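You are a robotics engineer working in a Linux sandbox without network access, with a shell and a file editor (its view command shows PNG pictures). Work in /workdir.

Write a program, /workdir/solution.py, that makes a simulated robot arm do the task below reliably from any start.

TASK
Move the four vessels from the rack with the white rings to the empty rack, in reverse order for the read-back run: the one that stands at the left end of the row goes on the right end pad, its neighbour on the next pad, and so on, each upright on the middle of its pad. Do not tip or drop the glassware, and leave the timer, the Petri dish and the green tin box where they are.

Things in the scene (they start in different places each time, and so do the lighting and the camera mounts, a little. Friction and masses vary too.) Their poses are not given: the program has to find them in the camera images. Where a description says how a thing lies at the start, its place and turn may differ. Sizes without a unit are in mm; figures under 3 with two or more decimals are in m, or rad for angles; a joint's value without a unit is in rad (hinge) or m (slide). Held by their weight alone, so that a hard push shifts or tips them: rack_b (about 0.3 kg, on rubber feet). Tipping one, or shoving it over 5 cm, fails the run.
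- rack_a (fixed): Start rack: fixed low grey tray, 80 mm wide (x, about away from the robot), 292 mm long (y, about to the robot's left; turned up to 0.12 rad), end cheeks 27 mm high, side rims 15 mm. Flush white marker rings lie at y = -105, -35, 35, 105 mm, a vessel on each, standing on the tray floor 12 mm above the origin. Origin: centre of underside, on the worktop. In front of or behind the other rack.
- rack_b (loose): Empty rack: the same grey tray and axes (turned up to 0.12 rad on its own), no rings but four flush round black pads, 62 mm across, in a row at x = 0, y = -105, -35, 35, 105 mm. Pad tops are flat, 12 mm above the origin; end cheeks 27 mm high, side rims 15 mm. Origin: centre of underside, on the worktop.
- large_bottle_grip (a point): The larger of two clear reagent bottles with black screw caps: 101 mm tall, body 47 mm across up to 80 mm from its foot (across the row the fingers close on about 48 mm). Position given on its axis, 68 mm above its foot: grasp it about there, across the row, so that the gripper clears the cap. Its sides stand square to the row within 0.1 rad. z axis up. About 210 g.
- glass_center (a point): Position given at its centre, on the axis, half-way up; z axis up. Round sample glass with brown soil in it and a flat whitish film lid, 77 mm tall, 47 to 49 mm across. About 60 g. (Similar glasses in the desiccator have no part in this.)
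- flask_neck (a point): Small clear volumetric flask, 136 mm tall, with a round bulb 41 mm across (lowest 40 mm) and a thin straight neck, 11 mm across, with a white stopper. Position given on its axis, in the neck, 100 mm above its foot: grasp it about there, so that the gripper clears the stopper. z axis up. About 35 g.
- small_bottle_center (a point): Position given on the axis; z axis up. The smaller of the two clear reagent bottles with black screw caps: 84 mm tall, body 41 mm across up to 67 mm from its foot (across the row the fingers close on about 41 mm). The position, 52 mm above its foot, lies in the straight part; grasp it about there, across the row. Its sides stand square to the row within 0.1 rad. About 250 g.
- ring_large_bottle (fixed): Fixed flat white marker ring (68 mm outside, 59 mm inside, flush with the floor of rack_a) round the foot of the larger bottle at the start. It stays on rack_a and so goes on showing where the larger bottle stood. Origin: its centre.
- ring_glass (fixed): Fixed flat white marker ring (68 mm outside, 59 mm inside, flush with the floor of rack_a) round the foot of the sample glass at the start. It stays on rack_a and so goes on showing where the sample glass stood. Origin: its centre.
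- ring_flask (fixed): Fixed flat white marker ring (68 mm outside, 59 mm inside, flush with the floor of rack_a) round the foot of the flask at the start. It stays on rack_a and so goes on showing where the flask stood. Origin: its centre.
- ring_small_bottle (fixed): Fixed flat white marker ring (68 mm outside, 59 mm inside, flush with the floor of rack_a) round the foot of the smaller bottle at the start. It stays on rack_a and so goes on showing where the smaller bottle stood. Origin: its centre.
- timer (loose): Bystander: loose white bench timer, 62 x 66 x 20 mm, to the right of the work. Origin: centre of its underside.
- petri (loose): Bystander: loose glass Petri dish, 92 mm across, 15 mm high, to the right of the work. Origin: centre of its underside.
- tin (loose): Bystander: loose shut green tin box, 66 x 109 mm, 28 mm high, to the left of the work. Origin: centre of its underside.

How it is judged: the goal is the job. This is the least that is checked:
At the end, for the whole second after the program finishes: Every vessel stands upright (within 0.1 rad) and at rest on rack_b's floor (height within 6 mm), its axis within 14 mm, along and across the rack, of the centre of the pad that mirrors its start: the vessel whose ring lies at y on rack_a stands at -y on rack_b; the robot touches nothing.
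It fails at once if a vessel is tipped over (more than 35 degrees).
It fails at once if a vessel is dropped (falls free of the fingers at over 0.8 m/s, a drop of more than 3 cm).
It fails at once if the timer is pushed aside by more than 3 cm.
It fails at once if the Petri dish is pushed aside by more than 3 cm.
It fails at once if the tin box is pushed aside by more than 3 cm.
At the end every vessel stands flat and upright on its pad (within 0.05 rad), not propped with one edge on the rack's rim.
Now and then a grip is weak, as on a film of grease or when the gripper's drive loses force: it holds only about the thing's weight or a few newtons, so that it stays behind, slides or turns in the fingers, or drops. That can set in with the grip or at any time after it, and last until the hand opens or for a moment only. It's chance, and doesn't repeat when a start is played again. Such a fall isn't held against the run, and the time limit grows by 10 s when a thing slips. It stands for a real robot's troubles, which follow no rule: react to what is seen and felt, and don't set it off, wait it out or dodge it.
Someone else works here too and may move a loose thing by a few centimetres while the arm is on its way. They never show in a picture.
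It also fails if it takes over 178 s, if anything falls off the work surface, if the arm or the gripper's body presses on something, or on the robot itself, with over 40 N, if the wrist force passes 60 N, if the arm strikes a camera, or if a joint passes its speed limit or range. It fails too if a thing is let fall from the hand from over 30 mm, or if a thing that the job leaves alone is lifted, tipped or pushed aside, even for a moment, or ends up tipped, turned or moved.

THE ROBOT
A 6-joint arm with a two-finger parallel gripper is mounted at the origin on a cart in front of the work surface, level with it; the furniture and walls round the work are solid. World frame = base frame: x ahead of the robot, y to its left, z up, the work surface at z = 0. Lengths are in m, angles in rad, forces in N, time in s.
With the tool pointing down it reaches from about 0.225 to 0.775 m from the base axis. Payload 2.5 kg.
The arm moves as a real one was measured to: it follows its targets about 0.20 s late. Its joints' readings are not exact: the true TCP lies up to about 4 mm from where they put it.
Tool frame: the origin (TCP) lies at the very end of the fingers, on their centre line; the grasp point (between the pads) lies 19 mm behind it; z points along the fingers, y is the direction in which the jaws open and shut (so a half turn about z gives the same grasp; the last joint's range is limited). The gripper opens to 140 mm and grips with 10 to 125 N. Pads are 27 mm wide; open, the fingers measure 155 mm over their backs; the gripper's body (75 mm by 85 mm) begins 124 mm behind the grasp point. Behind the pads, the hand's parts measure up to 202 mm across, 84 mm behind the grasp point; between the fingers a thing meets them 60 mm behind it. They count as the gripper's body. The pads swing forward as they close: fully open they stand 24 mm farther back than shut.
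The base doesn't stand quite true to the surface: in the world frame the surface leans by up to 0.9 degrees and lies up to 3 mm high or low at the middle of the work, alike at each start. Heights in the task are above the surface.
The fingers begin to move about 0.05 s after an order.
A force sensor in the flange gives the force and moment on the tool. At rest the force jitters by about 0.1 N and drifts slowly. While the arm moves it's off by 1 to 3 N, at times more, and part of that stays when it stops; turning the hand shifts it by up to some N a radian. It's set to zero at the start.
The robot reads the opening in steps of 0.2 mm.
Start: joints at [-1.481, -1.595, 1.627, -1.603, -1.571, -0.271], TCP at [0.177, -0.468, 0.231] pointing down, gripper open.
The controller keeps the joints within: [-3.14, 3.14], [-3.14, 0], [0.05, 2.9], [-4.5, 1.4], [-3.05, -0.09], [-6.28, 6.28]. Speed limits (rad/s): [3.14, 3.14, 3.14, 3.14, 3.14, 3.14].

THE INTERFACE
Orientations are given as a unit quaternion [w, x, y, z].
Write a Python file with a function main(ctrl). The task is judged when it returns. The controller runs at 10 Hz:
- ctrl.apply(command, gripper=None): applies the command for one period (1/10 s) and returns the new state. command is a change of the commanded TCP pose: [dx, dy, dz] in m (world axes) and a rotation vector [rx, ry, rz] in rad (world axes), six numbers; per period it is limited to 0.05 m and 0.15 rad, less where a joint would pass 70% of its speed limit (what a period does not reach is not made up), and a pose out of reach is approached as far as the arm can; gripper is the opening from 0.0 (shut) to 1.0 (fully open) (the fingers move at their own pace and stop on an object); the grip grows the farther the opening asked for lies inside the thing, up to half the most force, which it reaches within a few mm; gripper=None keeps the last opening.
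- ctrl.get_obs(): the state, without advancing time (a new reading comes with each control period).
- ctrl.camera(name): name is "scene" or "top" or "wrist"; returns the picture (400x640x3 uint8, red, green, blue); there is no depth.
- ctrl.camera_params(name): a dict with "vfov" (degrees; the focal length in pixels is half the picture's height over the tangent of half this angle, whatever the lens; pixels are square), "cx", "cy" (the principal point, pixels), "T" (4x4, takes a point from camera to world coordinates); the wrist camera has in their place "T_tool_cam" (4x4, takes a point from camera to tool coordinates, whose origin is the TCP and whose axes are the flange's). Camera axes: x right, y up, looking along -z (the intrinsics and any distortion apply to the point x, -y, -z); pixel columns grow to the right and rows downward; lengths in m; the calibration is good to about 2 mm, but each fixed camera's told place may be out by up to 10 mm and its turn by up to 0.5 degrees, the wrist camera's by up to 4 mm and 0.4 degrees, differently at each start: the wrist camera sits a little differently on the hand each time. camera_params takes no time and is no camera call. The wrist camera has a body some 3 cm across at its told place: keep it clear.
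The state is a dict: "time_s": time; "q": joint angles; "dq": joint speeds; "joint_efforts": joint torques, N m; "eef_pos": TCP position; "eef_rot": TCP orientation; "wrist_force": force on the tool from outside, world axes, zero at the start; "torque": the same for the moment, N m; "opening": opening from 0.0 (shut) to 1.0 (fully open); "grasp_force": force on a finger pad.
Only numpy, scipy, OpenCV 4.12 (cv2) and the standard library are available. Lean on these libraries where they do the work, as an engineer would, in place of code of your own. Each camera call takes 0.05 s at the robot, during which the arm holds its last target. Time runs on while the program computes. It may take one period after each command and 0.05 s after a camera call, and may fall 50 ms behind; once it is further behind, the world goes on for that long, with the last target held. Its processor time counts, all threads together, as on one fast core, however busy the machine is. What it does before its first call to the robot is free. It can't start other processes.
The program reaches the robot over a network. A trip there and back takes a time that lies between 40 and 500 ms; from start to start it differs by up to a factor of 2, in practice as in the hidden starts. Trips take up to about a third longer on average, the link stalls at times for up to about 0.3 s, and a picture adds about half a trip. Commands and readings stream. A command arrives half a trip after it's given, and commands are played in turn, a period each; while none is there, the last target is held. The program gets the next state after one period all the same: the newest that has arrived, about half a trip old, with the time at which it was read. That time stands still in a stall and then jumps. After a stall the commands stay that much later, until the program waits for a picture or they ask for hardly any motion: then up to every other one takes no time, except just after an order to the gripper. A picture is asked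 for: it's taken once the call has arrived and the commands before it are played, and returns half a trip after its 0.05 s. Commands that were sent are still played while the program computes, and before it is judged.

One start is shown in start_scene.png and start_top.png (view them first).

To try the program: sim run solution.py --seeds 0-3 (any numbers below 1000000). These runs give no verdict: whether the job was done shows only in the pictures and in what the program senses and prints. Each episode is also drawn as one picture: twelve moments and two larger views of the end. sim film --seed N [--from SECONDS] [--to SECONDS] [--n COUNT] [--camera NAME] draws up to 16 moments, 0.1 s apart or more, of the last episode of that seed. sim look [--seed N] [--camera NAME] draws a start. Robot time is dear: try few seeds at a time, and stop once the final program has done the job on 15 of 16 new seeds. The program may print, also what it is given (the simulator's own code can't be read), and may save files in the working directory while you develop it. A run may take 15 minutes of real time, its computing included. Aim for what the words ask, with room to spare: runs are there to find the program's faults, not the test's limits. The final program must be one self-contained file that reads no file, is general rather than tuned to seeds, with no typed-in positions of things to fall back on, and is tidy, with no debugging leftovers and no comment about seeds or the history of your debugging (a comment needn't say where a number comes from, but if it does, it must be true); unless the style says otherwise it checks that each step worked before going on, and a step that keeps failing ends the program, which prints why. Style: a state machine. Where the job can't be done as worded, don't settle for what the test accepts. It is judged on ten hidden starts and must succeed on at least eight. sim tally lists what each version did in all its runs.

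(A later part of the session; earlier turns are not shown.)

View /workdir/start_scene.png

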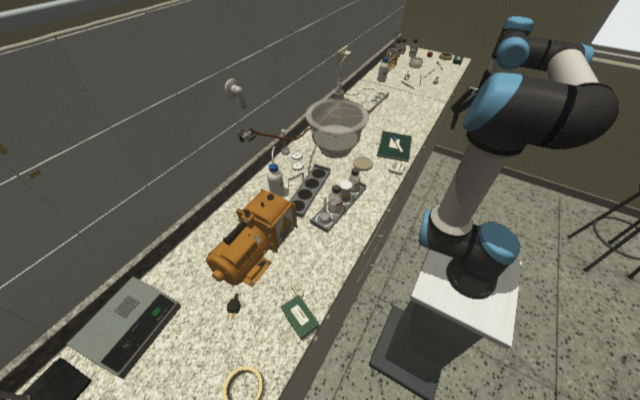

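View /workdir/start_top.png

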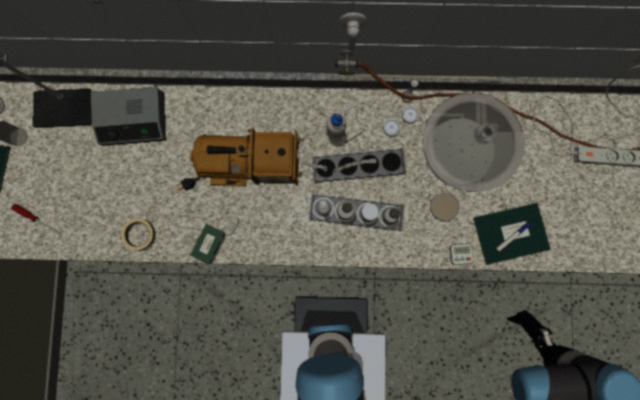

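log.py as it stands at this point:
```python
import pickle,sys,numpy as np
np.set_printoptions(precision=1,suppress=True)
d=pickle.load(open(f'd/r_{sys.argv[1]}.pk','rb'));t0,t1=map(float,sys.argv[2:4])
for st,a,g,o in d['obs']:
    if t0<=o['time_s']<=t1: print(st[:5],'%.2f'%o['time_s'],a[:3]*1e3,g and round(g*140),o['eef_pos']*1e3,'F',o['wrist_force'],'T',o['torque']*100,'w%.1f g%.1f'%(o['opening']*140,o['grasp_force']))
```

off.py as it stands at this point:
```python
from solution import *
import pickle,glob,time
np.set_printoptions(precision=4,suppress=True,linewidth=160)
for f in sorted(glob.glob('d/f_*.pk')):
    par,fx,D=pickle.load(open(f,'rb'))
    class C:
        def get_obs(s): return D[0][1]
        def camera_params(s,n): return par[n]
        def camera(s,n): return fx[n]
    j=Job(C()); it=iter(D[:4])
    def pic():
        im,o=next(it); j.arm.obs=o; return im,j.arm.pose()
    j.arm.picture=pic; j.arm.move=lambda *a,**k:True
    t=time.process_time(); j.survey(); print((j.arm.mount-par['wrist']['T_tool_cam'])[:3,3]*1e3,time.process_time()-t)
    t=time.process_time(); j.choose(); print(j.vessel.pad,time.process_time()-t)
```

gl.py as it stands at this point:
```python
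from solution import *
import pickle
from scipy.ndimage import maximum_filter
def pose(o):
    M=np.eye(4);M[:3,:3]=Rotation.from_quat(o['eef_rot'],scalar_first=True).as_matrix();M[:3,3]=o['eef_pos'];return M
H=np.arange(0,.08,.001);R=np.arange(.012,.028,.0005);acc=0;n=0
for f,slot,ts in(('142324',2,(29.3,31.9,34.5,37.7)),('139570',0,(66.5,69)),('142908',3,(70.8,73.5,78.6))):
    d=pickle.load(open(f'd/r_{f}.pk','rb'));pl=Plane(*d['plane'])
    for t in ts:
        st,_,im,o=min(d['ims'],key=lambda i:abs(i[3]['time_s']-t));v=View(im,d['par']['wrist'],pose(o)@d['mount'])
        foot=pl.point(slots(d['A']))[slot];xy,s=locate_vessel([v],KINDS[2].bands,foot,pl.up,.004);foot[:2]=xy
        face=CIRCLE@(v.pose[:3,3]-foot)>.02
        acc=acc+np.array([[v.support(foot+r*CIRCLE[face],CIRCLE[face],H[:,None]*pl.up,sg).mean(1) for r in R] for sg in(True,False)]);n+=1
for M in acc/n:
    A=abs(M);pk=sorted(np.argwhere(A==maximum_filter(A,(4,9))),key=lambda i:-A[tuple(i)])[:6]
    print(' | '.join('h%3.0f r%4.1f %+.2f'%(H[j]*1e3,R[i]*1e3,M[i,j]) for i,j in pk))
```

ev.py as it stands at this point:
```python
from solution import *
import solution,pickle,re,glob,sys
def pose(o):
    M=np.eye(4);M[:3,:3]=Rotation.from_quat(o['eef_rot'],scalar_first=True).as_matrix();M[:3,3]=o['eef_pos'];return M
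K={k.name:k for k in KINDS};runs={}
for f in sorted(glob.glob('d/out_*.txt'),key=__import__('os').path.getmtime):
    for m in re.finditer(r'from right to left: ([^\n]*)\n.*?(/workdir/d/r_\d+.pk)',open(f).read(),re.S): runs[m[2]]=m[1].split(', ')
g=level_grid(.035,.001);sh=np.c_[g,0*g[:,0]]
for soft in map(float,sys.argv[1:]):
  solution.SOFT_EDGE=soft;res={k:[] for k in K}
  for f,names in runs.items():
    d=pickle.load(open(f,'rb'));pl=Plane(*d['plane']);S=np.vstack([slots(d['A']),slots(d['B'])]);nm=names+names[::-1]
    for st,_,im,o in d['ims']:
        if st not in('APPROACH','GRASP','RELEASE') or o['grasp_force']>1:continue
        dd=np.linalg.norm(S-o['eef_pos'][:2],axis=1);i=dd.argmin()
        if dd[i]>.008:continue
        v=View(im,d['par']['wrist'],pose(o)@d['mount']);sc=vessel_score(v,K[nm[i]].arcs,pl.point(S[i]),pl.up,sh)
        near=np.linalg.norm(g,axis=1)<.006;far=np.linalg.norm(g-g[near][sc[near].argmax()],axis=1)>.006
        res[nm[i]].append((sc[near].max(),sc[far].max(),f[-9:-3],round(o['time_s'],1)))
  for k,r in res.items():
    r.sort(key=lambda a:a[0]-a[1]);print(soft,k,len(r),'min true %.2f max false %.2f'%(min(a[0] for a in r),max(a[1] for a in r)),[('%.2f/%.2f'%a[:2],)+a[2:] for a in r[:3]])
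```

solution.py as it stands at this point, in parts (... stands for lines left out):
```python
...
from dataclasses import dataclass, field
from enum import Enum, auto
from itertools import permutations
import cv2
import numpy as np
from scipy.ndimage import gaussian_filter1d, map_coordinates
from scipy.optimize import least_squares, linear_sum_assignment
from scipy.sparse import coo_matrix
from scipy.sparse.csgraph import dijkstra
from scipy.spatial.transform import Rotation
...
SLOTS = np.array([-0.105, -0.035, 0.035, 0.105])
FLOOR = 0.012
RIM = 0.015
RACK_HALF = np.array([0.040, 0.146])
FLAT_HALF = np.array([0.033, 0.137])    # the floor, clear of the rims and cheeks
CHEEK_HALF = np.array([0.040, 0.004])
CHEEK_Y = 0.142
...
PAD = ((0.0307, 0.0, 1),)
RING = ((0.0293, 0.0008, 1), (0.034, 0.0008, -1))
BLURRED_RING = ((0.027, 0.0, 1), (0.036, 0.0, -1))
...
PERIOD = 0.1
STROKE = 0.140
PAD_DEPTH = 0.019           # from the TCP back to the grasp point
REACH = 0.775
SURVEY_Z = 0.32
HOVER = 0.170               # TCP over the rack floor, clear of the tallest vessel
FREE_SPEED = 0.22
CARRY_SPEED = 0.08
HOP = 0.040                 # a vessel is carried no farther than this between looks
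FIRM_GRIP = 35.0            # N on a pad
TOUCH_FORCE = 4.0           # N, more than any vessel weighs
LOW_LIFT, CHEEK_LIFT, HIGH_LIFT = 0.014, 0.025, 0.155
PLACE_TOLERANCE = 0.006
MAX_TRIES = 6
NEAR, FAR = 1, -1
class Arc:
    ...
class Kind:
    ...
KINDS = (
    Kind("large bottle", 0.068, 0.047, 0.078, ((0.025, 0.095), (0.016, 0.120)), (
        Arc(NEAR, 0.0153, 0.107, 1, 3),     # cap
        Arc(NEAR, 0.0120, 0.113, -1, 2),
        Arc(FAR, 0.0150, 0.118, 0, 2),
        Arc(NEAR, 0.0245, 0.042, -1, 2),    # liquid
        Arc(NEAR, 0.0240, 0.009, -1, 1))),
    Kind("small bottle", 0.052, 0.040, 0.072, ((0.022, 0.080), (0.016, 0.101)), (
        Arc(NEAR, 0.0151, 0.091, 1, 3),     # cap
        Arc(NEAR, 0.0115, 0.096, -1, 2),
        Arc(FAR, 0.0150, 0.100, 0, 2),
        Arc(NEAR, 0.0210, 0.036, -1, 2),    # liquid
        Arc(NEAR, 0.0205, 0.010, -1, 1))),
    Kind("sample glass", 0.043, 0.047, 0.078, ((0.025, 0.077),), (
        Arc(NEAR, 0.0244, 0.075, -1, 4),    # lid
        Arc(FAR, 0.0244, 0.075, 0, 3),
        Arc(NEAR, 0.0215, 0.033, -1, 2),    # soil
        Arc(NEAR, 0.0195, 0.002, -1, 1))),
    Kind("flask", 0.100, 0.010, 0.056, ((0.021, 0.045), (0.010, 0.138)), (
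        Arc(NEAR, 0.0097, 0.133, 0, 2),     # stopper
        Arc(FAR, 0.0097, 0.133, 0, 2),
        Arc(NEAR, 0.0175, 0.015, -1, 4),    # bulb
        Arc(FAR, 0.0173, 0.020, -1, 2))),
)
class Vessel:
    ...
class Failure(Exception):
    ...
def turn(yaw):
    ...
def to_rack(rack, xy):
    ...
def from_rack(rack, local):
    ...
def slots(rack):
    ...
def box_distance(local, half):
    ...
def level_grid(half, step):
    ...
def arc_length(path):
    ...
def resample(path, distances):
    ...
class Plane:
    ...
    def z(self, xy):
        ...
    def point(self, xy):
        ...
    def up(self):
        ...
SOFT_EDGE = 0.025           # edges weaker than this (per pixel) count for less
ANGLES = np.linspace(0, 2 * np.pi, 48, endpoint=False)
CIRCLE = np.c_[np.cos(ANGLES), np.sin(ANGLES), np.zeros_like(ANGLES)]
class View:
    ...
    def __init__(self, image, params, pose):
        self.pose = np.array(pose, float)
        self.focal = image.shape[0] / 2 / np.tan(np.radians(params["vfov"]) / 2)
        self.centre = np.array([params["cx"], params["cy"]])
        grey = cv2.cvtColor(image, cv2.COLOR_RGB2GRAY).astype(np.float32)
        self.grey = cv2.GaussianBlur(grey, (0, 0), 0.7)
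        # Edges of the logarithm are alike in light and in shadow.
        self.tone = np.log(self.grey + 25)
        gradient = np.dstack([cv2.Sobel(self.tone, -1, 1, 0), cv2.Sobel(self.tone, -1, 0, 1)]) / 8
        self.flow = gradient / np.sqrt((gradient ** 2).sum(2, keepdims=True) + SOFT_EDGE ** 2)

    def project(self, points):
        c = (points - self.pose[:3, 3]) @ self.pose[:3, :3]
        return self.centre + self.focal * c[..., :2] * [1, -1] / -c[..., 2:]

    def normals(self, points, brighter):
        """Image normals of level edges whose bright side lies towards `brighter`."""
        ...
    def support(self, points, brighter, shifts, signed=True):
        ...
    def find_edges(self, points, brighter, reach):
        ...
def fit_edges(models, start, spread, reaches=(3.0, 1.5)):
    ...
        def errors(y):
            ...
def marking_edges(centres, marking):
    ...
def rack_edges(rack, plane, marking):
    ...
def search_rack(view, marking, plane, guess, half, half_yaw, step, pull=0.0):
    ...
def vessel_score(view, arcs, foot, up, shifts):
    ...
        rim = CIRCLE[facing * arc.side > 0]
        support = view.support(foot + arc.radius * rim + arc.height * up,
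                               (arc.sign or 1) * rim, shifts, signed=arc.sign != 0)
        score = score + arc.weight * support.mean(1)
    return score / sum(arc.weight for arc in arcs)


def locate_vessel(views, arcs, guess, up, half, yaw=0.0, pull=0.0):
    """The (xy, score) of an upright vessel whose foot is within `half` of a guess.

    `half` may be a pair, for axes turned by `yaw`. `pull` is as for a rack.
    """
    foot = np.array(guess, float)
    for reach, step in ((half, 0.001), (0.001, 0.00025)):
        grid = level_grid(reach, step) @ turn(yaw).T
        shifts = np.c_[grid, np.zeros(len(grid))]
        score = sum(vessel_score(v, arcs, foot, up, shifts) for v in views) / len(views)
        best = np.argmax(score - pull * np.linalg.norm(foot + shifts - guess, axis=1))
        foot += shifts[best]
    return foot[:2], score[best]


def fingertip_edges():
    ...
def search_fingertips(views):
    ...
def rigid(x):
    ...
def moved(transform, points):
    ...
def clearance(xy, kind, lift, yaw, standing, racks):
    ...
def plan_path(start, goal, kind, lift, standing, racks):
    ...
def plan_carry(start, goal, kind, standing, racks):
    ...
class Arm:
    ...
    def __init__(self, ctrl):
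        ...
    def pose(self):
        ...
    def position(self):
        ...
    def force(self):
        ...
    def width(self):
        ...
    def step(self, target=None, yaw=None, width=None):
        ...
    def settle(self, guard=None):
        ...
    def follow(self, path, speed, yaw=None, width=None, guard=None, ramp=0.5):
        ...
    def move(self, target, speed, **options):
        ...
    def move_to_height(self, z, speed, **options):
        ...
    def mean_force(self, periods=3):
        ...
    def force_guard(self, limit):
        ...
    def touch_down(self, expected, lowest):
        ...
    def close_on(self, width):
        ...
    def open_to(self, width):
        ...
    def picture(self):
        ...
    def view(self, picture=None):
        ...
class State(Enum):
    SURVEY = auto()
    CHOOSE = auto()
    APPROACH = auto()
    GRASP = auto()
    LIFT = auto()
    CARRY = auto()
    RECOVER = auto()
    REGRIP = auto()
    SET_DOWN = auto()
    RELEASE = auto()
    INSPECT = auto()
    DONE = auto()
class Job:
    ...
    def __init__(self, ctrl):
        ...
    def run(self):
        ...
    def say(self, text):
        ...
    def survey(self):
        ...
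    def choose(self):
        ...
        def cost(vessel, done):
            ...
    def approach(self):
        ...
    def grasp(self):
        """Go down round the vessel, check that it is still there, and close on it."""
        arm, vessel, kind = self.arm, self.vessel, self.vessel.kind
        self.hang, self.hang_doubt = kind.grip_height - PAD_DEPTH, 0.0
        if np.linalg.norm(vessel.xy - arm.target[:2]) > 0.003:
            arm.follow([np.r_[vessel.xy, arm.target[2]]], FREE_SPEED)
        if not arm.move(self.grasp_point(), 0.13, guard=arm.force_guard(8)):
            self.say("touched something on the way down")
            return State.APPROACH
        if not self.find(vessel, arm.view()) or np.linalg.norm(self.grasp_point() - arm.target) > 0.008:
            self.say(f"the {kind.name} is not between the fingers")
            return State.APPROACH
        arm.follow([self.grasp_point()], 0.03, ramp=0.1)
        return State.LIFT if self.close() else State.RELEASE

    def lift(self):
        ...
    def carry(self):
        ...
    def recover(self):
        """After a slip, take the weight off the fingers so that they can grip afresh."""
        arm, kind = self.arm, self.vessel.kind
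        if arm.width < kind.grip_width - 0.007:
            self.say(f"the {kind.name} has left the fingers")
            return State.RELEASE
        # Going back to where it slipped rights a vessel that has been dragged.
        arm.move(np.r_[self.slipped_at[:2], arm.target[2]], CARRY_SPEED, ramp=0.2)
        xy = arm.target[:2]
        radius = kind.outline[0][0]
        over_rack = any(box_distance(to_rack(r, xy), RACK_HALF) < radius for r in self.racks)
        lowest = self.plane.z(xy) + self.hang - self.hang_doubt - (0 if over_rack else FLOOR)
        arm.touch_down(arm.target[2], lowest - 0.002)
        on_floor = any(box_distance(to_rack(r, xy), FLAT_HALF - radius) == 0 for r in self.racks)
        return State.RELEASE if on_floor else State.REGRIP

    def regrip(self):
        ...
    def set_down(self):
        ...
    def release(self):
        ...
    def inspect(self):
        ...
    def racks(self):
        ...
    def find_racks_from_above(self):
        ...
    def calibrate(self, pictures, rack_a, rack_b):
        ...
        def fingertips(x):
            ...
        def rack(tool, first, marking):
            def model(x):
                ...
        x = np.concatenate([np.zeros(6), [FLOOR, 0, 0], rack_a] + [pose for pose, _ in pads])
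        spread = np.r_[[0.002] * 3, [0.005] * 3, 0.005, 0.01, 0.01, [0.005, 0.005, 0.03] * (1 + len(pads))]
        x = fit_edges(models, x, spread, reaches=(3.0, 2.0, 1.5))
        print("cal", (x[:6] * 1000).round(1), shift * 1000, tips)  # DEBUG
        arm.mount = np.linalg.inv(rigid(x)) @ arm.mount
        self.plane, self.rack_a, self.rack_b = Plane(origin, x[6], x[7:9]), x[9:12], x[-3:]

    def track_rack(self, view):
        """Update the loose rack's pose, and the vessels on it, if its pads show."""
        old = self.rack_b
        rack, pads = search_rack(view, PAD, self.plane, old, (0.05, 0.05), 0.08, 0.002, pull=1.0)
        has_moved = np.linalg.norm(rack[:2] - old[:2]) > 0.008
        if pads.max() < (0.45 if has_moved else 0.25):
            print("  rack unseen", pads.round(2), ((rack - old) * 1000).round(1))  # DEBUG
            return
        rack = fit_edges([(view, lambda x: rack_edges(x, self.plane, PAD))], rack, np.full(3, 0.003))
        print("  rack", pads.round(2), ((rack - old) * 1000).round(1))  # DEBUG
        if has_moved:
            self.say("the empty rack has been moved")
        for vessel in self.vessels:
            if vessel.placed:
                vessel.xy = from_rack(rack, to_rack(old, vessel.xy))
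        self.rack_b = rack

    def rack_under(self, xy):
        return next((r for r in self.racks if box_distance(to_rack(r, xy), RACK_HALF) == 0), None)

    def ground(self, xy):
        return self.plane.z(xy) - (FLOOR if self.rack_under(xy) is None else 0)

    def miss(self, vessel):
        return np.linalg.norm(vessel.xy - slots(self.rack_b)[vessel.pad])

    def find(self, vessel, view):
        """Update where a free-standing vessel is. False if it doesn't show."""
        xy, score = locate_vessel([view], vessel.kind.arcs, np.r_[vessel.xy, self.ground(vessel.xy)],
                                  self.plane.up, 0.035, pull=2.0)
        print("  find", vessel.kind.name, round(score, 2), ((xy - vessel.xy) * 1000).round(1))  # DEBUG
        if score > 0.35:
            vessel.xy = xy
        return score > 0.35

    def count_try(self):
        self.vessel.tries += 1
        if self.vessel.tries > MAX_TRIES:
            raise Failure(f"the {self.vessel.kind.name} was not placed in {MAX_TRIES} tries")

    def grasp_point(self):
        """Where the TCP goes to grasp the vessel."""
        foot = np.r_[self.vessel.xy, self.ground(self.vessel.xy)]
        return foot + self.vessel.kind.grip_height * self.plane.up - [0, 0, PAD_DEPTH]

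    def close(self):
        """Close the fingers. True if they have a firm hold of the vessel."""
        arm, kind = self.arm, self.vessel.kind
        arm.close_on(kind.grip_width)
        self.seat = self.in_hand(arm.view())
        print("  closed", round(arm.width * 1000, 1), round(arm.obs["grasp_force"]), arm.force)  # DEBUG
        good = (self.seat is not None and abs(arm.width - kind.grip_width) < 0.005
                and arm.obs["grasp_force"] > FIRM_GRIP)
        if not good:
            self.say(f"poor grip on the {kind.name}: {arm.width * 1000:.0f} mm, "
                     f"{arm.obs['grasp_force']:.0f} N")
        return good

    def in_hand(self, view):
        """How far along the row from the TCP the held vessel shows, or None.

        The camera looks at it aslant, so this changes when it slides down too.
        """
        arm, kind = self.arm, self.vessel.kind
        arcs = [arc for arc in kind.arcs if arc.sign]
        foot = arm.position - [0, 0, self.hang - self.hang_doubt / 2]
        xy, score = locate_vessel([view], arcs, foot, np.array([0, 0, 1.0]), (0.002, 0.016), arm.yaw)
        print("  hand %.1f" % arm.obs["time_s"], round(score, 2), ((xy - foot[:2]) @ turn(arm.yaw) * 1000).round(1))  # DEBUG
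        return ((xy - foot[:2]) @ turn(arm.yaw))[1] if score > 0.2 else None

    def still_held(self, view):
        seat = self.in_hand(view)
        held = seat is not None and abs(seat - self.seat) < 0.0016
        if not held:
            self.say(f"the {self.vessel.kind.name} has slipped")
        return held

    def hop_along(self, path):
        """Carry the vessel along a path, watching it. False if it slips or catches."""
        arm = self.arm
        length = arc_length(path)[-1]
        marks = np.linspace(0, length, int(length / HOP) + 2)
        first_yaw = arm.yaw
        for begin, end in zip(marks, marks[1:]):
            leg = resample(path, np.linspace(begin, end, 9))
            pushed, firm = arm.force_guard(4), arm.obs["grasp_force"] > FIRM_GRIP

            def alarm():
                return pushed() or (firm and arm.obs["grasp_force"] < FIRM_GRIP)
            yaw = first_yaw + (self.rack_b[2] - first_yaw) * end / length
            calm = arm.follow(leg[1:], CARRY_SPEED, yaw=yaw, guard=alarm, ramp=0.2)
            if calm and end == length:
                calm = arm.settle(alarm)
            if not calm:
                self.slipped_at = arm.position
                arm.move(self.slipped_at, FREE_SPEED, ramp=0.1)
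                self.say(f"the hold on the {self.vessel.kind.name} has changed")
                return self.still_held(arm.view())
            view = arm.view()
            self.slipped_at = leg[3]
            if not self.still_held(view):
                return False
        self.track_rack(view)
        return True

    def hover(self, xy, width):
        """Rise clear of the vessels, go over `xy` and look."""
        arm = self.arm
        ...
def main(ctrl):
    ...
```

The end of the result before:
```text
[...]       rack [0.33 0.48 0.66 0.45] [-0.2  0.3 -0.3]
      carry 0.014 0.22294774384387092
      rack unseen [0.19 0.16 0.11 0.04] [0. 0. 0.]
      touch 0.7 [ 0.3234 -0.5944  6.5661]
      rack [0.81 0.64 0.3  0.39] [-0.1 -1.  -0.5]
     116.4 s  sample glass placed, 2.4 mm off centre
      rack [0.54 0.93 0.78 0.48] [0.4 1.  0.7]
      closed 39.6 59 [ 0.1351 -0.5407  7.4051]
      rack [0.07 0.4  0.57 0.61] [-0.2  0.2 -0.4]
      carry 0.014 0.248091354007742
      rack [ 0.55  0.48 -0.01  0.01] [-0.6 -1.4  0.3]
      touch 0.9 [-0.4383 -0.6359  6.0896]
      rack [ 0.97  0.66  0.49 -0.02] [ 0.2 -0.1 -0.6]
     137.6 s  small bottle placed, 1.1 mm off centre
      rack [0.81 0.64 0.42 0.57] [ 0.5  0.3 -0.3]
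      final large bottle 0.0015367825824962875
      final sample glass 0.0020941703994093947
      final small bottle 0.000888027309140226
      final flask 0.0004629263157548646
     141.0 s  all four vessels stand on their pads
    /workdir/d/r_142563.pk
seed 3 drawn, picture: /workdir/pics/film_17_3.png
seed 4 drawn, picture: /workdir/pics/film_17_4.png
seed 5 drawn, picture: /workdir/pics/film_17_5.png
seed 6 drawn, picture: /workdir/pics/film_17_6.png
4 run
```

```bash
cd /workdir; grep -E 'hand|slipped|CARRY|LIFT|RECOVER|REGRIP|RELEASE' d/out_3-6.txt | head -48; python3 - <<'E'
import pickle,cv2,numpy as np
T=[]
for f,t0,t1 in(('142324',12,16),('142324',38,46),('142563',23,25),('142563',35,38.5)):
  d=pickle.load(open(f'd/r_{f}.pk','rb'))
  for st,n,im,o in d['ims']:
    if t0<=o['time_s']<=t1 and o['grasp_force']>1:
        a=cv2.resize(im[160:300,250:340],None,fx=4,fy=4,interpolation=cv2.INTER_CUBIC);cv2.putText(a,'%s %.1f'%(st,o['time_s']),(5,20),0,.7,(255,0,0),2);T.append(a)
T=T[:10]
while len(T)%5:T.append(T[0]*0)
cv2.imwrite('d/m.png',np.vstack([np.hstack(T[i:i+5]) for i in range(0,len(T),5)])[...,::-1])
E
python3 log.py 142324 88 90.5
```

View /workdir/d/m.png

```text
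      hand 14.5 0.81 [0.2 0.8]
    14.5 LIFT
      hand 15.9 0.8 [-1. -2.]
      15.9 s  the flask has slipped
    15.9 RECOVER
    20.5 RELEASE
      hand 27.0 0.82 [-1.  -2.2]
    27.0 LIFT
      hand 28.5 0.8 [-0.5  0.3]
      28.5 s  the flask has slipped
    28.5 RECOVER
    33.0 RELEASE
      hand 39.6 0.82 [-0.3  0. ]
    39.6 LIFT
      hand 41.0 0.82 [0.3 0. ]
    41.0 CARRY
      hand 42.1 0.83 [-0.5  0. ]
      hand 43.1 0.81 [-0.5 -0.2]
      hand 44.1 0.78 [-0.3  0. ]
      hand 45.1 0.81 [-0.5 -1.7]
      45.1 s  the flask has slipped
    45.1 RECOVER
    49.6 REGRIP
      hand 52.2 0.77 [-0.  1.]
    52.2 LIFT
      hand 53.8 0.76 [-0.3  0.8]
    53.8 CARRY
      hand 54.8 0.79 [-0.5  1. ]
      hand 55.9 0.76 [0.2 0.3]
      hand 56.9 0.79 [-1.5  0.3]
      hand 57.9 0.77 [-0.2  0.3]
      hand 59.5 0.8 [-1.  -1.5]
      59.5 s  the flask has slipped
    59.5 RECOVER
    69.0 RELEASE
      hand 75.6 0.84 [-0.  -0.5]
    75.6 LIFT
      hand 77.0 0.82 [-0.  -0.5]
    77.0 CARRY
      hand 78.3 0.83 [-0.5 -2.7]
      78.3 s  the flask has slipped
    78.3 RECOVER
    83.5 RELEASE
      hand 90.2 0.82 [-0.3 -0.5]
    90.2 RELEASE
      hand 14.0 0.83 [ 0.8 -0.2]
    14.0 LIFT
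      hand 15.2 0.82 [ 0.8 -0.2]
GRASP 88.01 [0. 0. 0.] None [ 408.9 -138.   114. ] F [ 0.3 -0.6 -0.4] T [ 1.2 -1.3  0.7] w55.9 g0.0
GRASP 88.10 [0. 0. 0.] None [ 408.7 -138.   106. ] F [ 0.8 -0.9 -0.2] T [ 0.1 -1.2  0.4] w55.9 g0.0
GRASP 88.20 [0. 0. 0.] None [ 408.6 -138.   100.5] F [ 0.7 -1.2 -0.6] T [-0.4 -1.2  1.1] w55.9 g0.0
GRASP 88.30 [0. 0. 0.] None [ 408.6 -138.    97.8] F [ 0.5 -0.7 -0.1] T [-0.6 -1.   0.7] w55.9 g0.0
GRASP 88.40 [0. 0. 0.] None [ 408.6 -138.    96.6] F [ 0.1 -0.8 -0.1] T [-0.  -1.9 -0.5] w55.9 g0.0
GRASP 88.92 [-0.2  0.  -0. ] None [ 408.6 -137.9   96. ] F [ 0.4 -1.1 -0. ] T [ 0.4 -0.8  1.4] w55.9 g0.0
GRASP 89.03 [0. 0. 0.] 17 [ 408.7 -138.    96. ] F [ 0.5 -1.   0.1] T [-0.5 -1.6  0.1] w55.9 g0.0
GRASP 89.12 [0. 0. 0.] 14 [ 408.6 -138.    96. ] F [ 0.5 -0.8 -0.2] T [ 0.  -1.4  0.6] w55.9 g0.0
GRASP 89.22 [0. 0. 0.] 12 [ 408.6 -138.    96. ] F [ 0.5 -0.9  0.2] T [-0.9 -1.8  2.2] w55.9 g0.0
GRASP 89.32 [0. 0. 0.] 10 [ 408.5 -138.    96. ] F [ 0.5 -0.9 -0.2] T [-0.  -0.7  1.2] w33.6 g0.0
GRASP 89.42 [0. 0. 0.] 9 [ 408.4 -138.    96. ] F [ 0.5 -0.8 -0.2] T [ 0.2 -0.4  0.6] w14.3 g0.0
GRASP 89.52 [0. 0. 0.] 7 [ 408.4 -138.    96. ] F [ 0.7 -0.7  0.1] T [ 0.6 -1.5  0.6] w11.9 g0.0
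GRASP 89.62 [0. 0. 0.] 1 [ 408.4 -138.    96. ] F [ 0.4 -0.6  0.1] T [ 0.4 -0.7  0.9] w10.5 g0.1
GRASP 89.72 [0. 0. 0.] None [ 408.5 -138.    96.1] F [-0.2 -0.3  4.9] T [ 9.6 15.9  0.8] w9.0 g33.7
GRASP 89.83 [0. 0. 0.] None [ 408.5 -138.1   96.2] F [-0.3 -0.2  5.5] T [13.4 23.1  0.2] w8.4 g61.5
RELEA 90.34 [0. 0. 0.] 13 [ 408.5 -138.    96. ] F [ 0.3 -0.9  0.3] T [-0.2 -8.8  0.2] w9.8 g3.2
RELEA 90.43 [0. 0. 0.] 56 [ 408.4 -138.    96. ] F [ 0.5 -0.8  0.3] T [ 0.7 -8.5  0.6] w9.8 g3.2
```

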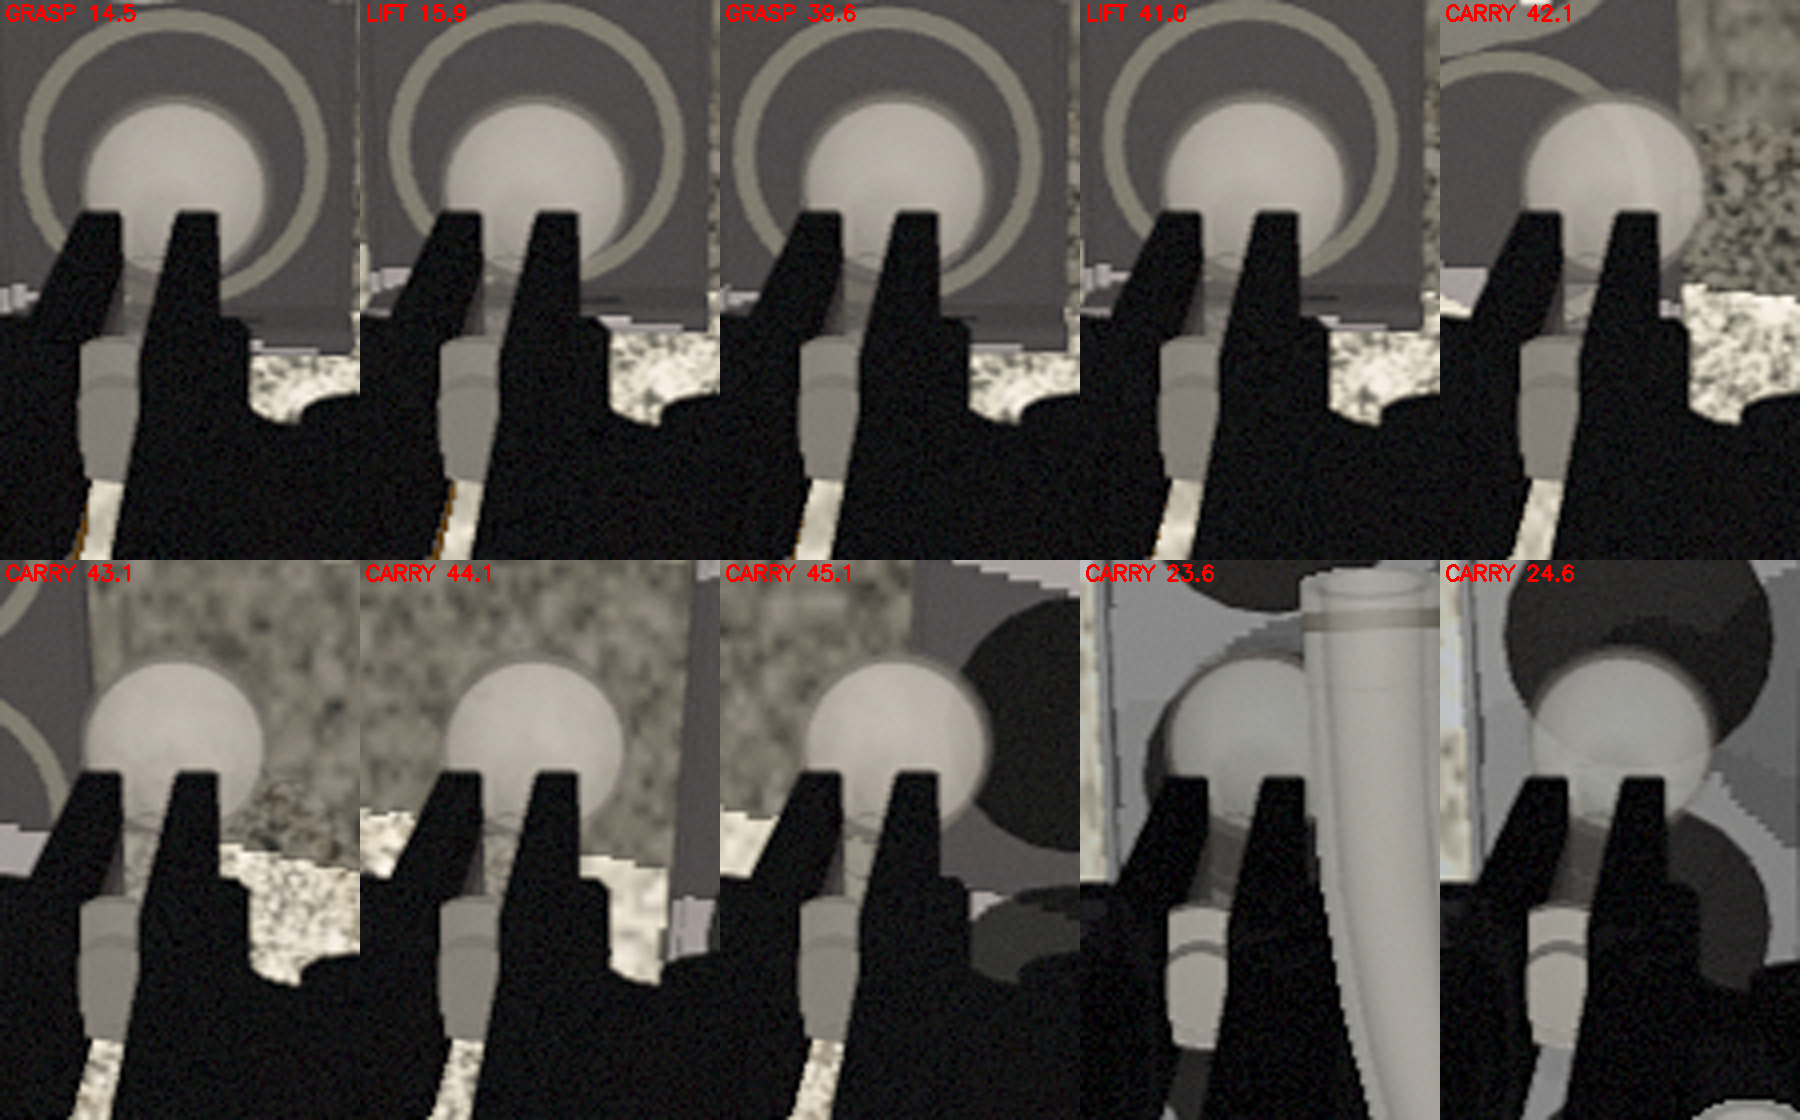

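```bash
cd /workdir; python3 - <<'E'
s=open('solution.py').read()
def rep(a,b):
    global s
    assert s.count(a)==1,(s.count(a),a)
    s=s.replace(a,b)
def between(a,b,new):
    global s
    i=s.index(a); j=s.index(b,i); s=s[:i]+new+s[j:]
between("        self.tone = np.log","    def project",'''        tone = np.log(self.grey + 25)
        gradient = np.dstack([cv2.Sobel(tone, -1, 1, 0), cv2.Sobel(tone, -1, 0, 1)]) / 8
        # Scaled by the strongest gradient near by, every clear edge peaks at about 1.
        strongest = cv2.dilate((gradient ** 2).sum(2), np.ones((3, 3), np.uint8))
        self.flow = gradient / np.sqrt(strongest + SOFT_EDGE ** 2)[..., None]

''')
between("    def find(self","    def count_try",'''    def find(self, vessel, view):
        """Update where a free-standing vessel is. False if it doesn't show.

        It takes a clearer match to believe that it has moved than that it has not.
        """
        foot = np.r_[vessel.xy, self.ground(vessel.xy)]
        (near, near_score), (far, far_score) = (
            locate_vessel([view], vessel.kind.arcs, foot, self.plane.up, half) for half in (0.006, 0.04))
        print("  find", vessel.kind.name, round(near_score, 2), round(far_score, 2), ((near - vessel.xy) * 1000).round(1), ((far - vessel.xy) * 1000).round(1))  # DEBUG
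        if far_score > max(0.45, near_score + 0.1):
            vessel.xy = far
        elif near_score > 0.33:
            vessel.xy = near
        else:
            return False
        return True

''')
rep("half, yaw=0.0, pull=0.0):","half, yaw=0.0):")
rep(" `pull` is as for a rack.","")
rep("best = np.argmax(score - pull * np.linalg.norm(foot + shifts - guess, axis=1))\n        foot += shifts[best]\n    return foot[:2], score[best]","foot += shifts[score.argmax()]\n    return foot[:2], score.max()")
rep('''        if not self.find(vessel, arm.view()) or np.linalg.norm(self.grasp_point() - arm.target) > 0.008:
''','''        self.find(vessel, arm.view())   # if it is hidden from here, the look from above stands
        if np.linalg.norm(self.grasp_point() - arm.target) > 0.009:
''')
between("    def close(self)","    def hop_along",'''    def close(self):
        """Close the fingers. True if they have a firm hold of the vessel."""
        arm, kind = self.arm, self.vessel.kind
        arm.close_on(kind.grip_width)
        seat, score = self.in_hand(arm.view(), 0.0, 0.010)
        self.seat = seat if score > 0.35 else 0.0
        print("  closed", round(arm.width * 1000, 1), round(arm.obs["grasp_force"]), arm.force)  # DEBUG
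        good = self.between_fingers() and arm.obs["grasp_force"] > FIRM_GRIP
        if not good:
            self.say(f"poor grip on the {kind.name}: {arm.width * 1000:.0f} mm, "
                     f"{arm.obs['grasp_force']:.0f} N")
        return good

    def between_fingers(self):
        return abs(self.arm.width - self.vessel.kind.grip_width) < 0.005

    def in_hand(self, view, seat, half):
        """How far along the row from the TCP the held vessel shows, and how clearly.

        The camera looks at it aslant, so this changes when it slides down too.
        """
        arm = self.arm
        along = turn(arm.yaw)[:, 1]
        tcp = arm.position
        foot = np.r_[tcp[:2] + seat * along, tcp[2] - self.hang + self.hang_doubt / 2]
        xy, score = locate_vessel([view], [arc for arc in self.vessel.kind.arcs if arc.sign],
                                  foot, np.array([0, 0, 1.0]), (0.001, half), arm.yaw)
        return (xy - tcp[:2]) @ along, score

    def still_held(self, view):
        """False if the vessel has left the fingers or clearly shows elsewhere in them."""
        _, unmoved = self.in_hand(view, self.seat, 0.0)
        seat, score = self.in_hand(view, self.seat, 0.030)
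        print("  hand %.1f %.2f %.2f %.1f" % (self.arm.obs["time_s"], unmoved, score, (seat - self.seat) * 1000))  # DEBUG
        shifted = abs(seat - self.seat) > 0.0018 and score > max(unmoved + 0.12, 0.3)
        held = self.between_fingers() and not shifted
        if not held:
            self.say(f"the {self.vessel.kind.name} has slipped")
        return held

''')
rep("if arm.width < kind.grip_width - 0.007:\n            self.say","if arm.width < kind.grip_width - 0.007:\n            self.say")
rep('''            if not self.still_held(view):
                return False
        self.track_rack(view)
''','''            if not self.still_held(view):
                return False
            if end < length and self.rack_moved(view, 0.012):
                arm.settle()
                if self.track_rack(arm.view()):
                    return True
        self.track_rack(view)
''')
between("    def track_rack","    def rack_under",'''    def search_pads(self, view):
        """The loose rack's rough pose, how far that is from the last, and its best pad's score."""
        rack, pads = search_rack(view, PAD, self.plane, self.rack_b, (0.05, 0.05), 0.08, 0.0015, pull=1.0)
        print("  rack", pads.round(2), ((rack - self.rack_b) * 1000).round(1))  # DEBUG
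        return rack, np.linalg.norm(rack[:2] - self.rack_b[:2]), pads.max()

    def rack_moved(self, view, least):
        _, distance, score = self.search_pads(view)
        return distance > least and score > 0.4

    def track_rack(self, view):
        """Update the loose rack's pose, and the vessels on it. True if it has been moved."""
        rack, distance, score = self.search_pads(view)
        has_moved = distance > 0.008
        if score < (0.4 if has_moved else 0.22):
            return False
        rack = fit_edges([(view, lambda x: rack_edges(x, self.plane, PAD))], rack, np.full(3, 0.003))
        if has_moved:
            self.say("the empty rack has been moved")
        for vessel in self.vessels:
            if vessel.placed:
                vessel.xy = from_rack(rack, to_rack(self.rack_b, vessel.xy))
        self.rack_b = rack
        return has_moved

''')
open('solution.py','w').write(s)
E
cat > ev2.py <<'E'
exec(open('ev.py').read().split("g=level_grid")[0])
import io,contextlib,time
np.set_printoptions(precision=2,suppress=True)
for f,names in runs.items():
    d=pickle.load(open(f,'rb'));pl=Plane(*d['plane']);S=np.vstack([slots(d['A']),slots(d['B'])]);nm=names+names[::-1]
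    class C:
        def get_obs(s): return d['obs'][0][3]
        def camera_params(s,n): return d['par'][n]
    j=Job(C());j.arm.mount=d['mount'];j.plane=pl;j.rack_a=d['A'];j.rack_b=d['B'];out=[];rk=[]
    for st,n,im,o in d['ims']:
        if n!='wrist' or o['grasp_force']<1:continue
        j.arm.obs=o;x=j.arm.pose()[:3,0];j.arm.yaw=np.arctan2(x[0],-x[1]);v=j.arm.view((im,j.arm.pose()))
        if st=='GRASP':
            dd=np.linalg.norm(S-o['eef_pos'][:2],axis=1)
            if dd.min()<.008:j.vessel=Vessel(K[nm[dd.argmin()]],None,0)
            j.hang=j.vessel.kind.grip_height-PAD_DEPTH;j.seat,sc=j.in_hand(v,0,.01);out.append([j.vessel.kind.name,j.seat*1e3,sc,[]])
        else:
            _,u=j.in_hand(v,j.seat,0);s,sc=j.in_hand(v,j.seat,.03);out[-1][3].append((u,sc-u,abs(s-j.seat)*1e3,o['time_s']))
            t=time.process_time()
            with contextlib.redirect_stdout(io.StringIO()): _,ds,ps=j.search_pads(v)
            t=time.process_time()-t
            if ds>.007: rk.append('%.1f:%.0f/%.2f'%(o['time_s'],ds*1e3,ps))
    for n,s,sc,L in out:
        if L: L=np.array(L);print(f[-9:-3],n,'seat %.1f %.2f'%(s,sc),'min u %.2f'%L[:,0].min(),'worst',L[L[:,1].argmax()], 'maxshift %.1f'%L[:,2].max())
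    print('  rack',rk,round(t,3))
    G=[(o['time_s'],o['grasp_force']) for st,a,g,o in d['obs'] if st in('LIFT','CARRY','SET_DOWN') and o['grasp_force']<50];print('  weak',G[:5])
E
python3 ev.py 0.025; python3 ev2.py; python3 off.py | grep -E '^top|^cal'
```

```text
0.025 large bottle 15 min true 0.48 max false 0.44 [('0.66/0.44', '139059', 62.8), ('0.57/0.31', '142563', 77.9), ('0.61/0.33', '142164', 32.3)]
0.025 small bottle 15 min true 0.50 max false 0.28 [('0.52/0.28', '142164', 51.6), ('0.50/0.23', '142908', 52.5), ('0.53/0.22', '142563', 121.4)]
0.025 sample glass 18 min true 0.45 max false 0.42 [('0.45/0.32', '142164', 13.6), ('0.51/0.36', '139059', 12.7), ('0.57/0.41', '142164', 27.4)]
0.025 flask 23 min true 0.46 max false 0.26 [('0.46/0.22', '142908', 29.0), ('0.56/0.26', '142164', 94.6), ('0.58/0.25', '142563', 73.0)]
139570 flask seat -0.0 0.67 min u 0.64 worst [ 0.68  0.01  1.5  18.57] maxshift 1.5
139570 small bottle seat -1.3 0.55 min u 0.53 worst [ 0.53  0.    0.   34.56] maxshift 0.3
139570 large bottle seat -0.5 0.57 min u 0.55 worst [ 0.56  0.    0.   50.52] maxshift 0.3
139570 sample glass seat -0.8 0.63 min u 0.59 worst [ 0.6   0.    0.25 80.11] maxshift 0.3
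  rack ['14.9:10/0.79', '15.9:10/0.79', '16.9:9/0.72', '31.5:8/0.61', '32.5:9/0.79', '33.5:9/0.74', '34.6:9/0.55', '54.6:9/0.72', '55.7:9/0.60', '56.7:9/0.68', '73.9:11/0.22', '77.0:8/0.61', '78.1:8/0.74', '79.1:8/0.51', '80.1:8/0.64', '81.1:8/0.43', '82.2:8/0.36', '83.2:9/0.34'] 0.058
  weak []
142908 flask seat -1.8 0.63 min u 0.53 worst [ 0.53  0.08  1.75 18.34] maxshift 1.8
142908 large bottle seat -0.5 0.59 min u 0.58 worst [ 0.58  0.    0.   42.31] maxshift 0.3
142908 small bottle seat -2.3 0.58 min u 0.57 worst [ 0.59  0.    0.   59.03] maxshift 0.3
142908 sample glass seat -0.5 0.67 min u 0.60 worst [ 0.65  0.    0.   87.84] maxshift 0.2
  rack ['16.1:7/0.73', '17.2:8/0.76', '18.3:8/0.74', '21.7:8/0.68', '38.3:9/0.72', '39.4:9/0.68', '40.6:9/0.68', '56.8:11/0.69', '57.9:10/0.69', '59.0:10/0.68', '60.1:11/0.60', '61.3:10/0.62', '85.6:11/0.49', '86.7:10/0.45', '87.8:10/0.50', '89.0:11/0.47', '90.1:10/0.61', '91.2:10/0.62', '92.3:10/0.63', '93.4:9/0.47'] 0.058
  weak []
142324 flask seat 0.2 0.64 min u 0.63 worst [ 0.63  0.    2.   15.89] maxshift 2.0
142324 flask seat -2.0 0.64 min u 0.62 worst [ 0.62  0.02  1.75 28.46] maxshift 1.8
142324 flask seat -0.3 0.65 min u 0.56 worst [ 0.56  0.08  1.5  56.87] maxshift 2.5
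142324 flask seat -2.8 0.65 min u 0.65 worst [ 0.65  0.    0.5  78.31] maxshift 0.5
  rack ['42.1:8/0.74', '43.1:8/0.77', '44.1:8/0.78', '45.1:8/0.76', '54.8:8/0.71', '55.9:8/0.70', '57.9:8/0.71'] 0.048
  weak []
139059 sample glass seat -0.3 0.66 min u 0.62 worst [ 0.68  0.    0.   24.87] maxshift 0.3
139059 flask seat -0.8 0.67 min u 0.64 worst [ 0.66  0.04  2.25 40.63] maxshift 2.2
139059 large bottle seat -0.0 0.60 min u 0.61 worst [ 0.61  0.    0.   57.01] maxshift 0.0
139059 small bottle seat -0.5 0.60 min u 0.59 worst [ 0.6   0.    0.   73.51] maxshift 0.0
  rack ['16.2:7/0.70', '21.6:8/0.69', '22.6:8/0.60', '23.5:8/0.67', '40.6:8/0.68'] 0.051
  weak []
142164 sample glass seat -0.5 0.59 min u 0.57 worst [ 0.57  0.    0.25 19.72] maxshift 0.3
142164 large bottle seat -0.0 0.66 min u 0.65 worst [ 0.67  0.    0.25 38.38] maxshift 0.3
142164 small bottle seat 0.0 0.64 min u 0.64 worst [ 0.65  0.    0.   54.55] maxshift 0.2
142164 flask seat -1.2 0.68 min u 0.62 worst [ 0.63  0.02  1.75 89.28] maxshift 1.7
  rack ['17.6:11/0.71', '18.7:9/0.72', '19.7:9/0.61', '20.8:8/0.57', '36.3:10/0.68', '37.3:10/0.68', '38.4:10/0.70', '39.4:9/0.64', '40.5:9/0.62', '42.2:17/0.23', '55.7:8/0.50', '56.8:8/0.72', '57.9:10/0.63', '58.9:9/0.63', '60.0:9/0.53', '61.0:9/0.54', '62.1:8/0.54', '78.0:8/0.47', '79.1:8/0.49', '80.2:8/0.57', '81.2:8/0.69', '82.3:8/0.73', '83.3:9/0.54', '84.4:9/0.48', '85.5:8/0.44', '86.5:8/0.42', '87.6:8/0.55'] 0.051
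  weak []
142563 flask seat -1.5 0.67 min u 0.38 worst [ 0.64  0.07  2.5  24.61] maxshift 2.5
142563 flask seat -3.3 0.68 min u 0.66 worst [ 0.66 -0.    0.   38.03] maxshift 0.0
142563 flask seat -3.0 0.69 min u 0.67 worst [ 0.67  0.    0.   51.16] maxshift 0.0
142563 flask seat -2.8 0.66 min u 0.56 worst [ 0.56  0.08  2.25 66.17] maxshift 2.3
142563 large bottle seat -0.3 0.60 min u 0.30 worst [ 0.62  0.    0.   82.97] maxshift 0.3
142563 sample glass seat -0.3 0.66 min u 0.21 worst [  0.62   0.     0.   106.46] maxshift 0.3
142563 small bottle seat -0.5 0.62 min u 0.60 worst [  0.62   0.     0.   126.48] maxshift 0.0
  rack ['17.4:8/0.74', '18.4:8/0.74', '19.4:8/0.77', '20.5:8/0.72', '21.5:8/0.71', '22.5:8/0.47', '23.6:8/0.76', '24.6:8/0.69', '65.1:8/0.74', '66.2:8/0.74', '81.9:7/0.71', '88.2:8/0.54', '89.2:8/0.45', '105.4:7/0.71', '106.5:7/0.71', '107.5:7/0.72', '108.5:8/0.66', '126.5:8/0.68', '130.6:8/0.64'] 0.049
  weak []
top [0.7609 0.7626 0.7709 0.7536] [np.float64(0.35879779049222255), np.float64(0.15129882014383403)]
cal [-0.5 -0.2  1.1  3.7 -4.6 -3.1] [ 2. -1.  1.] 0.6172321743841374
top [0.7588 0.7526 0.742  0.7749] [np.float64(0.15941261633120668), np.float64(0.43916280359384713)]
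cal [-0.2 -0.1  1.1  2.  -4.9 -2.5] [ 0.5 -2.  -3. ] 0.6623158880808147
Traceback (most recent call last):
  File "/workdir/off.py", line 15, in <module>
    t=time.process_time(); j.choose(); print(j.vessel.pad,time.process_time()-t)
                                             ^^^^^^^^^^^^
AttributeError: 'NoneType' object has no attribute 'pad'
```

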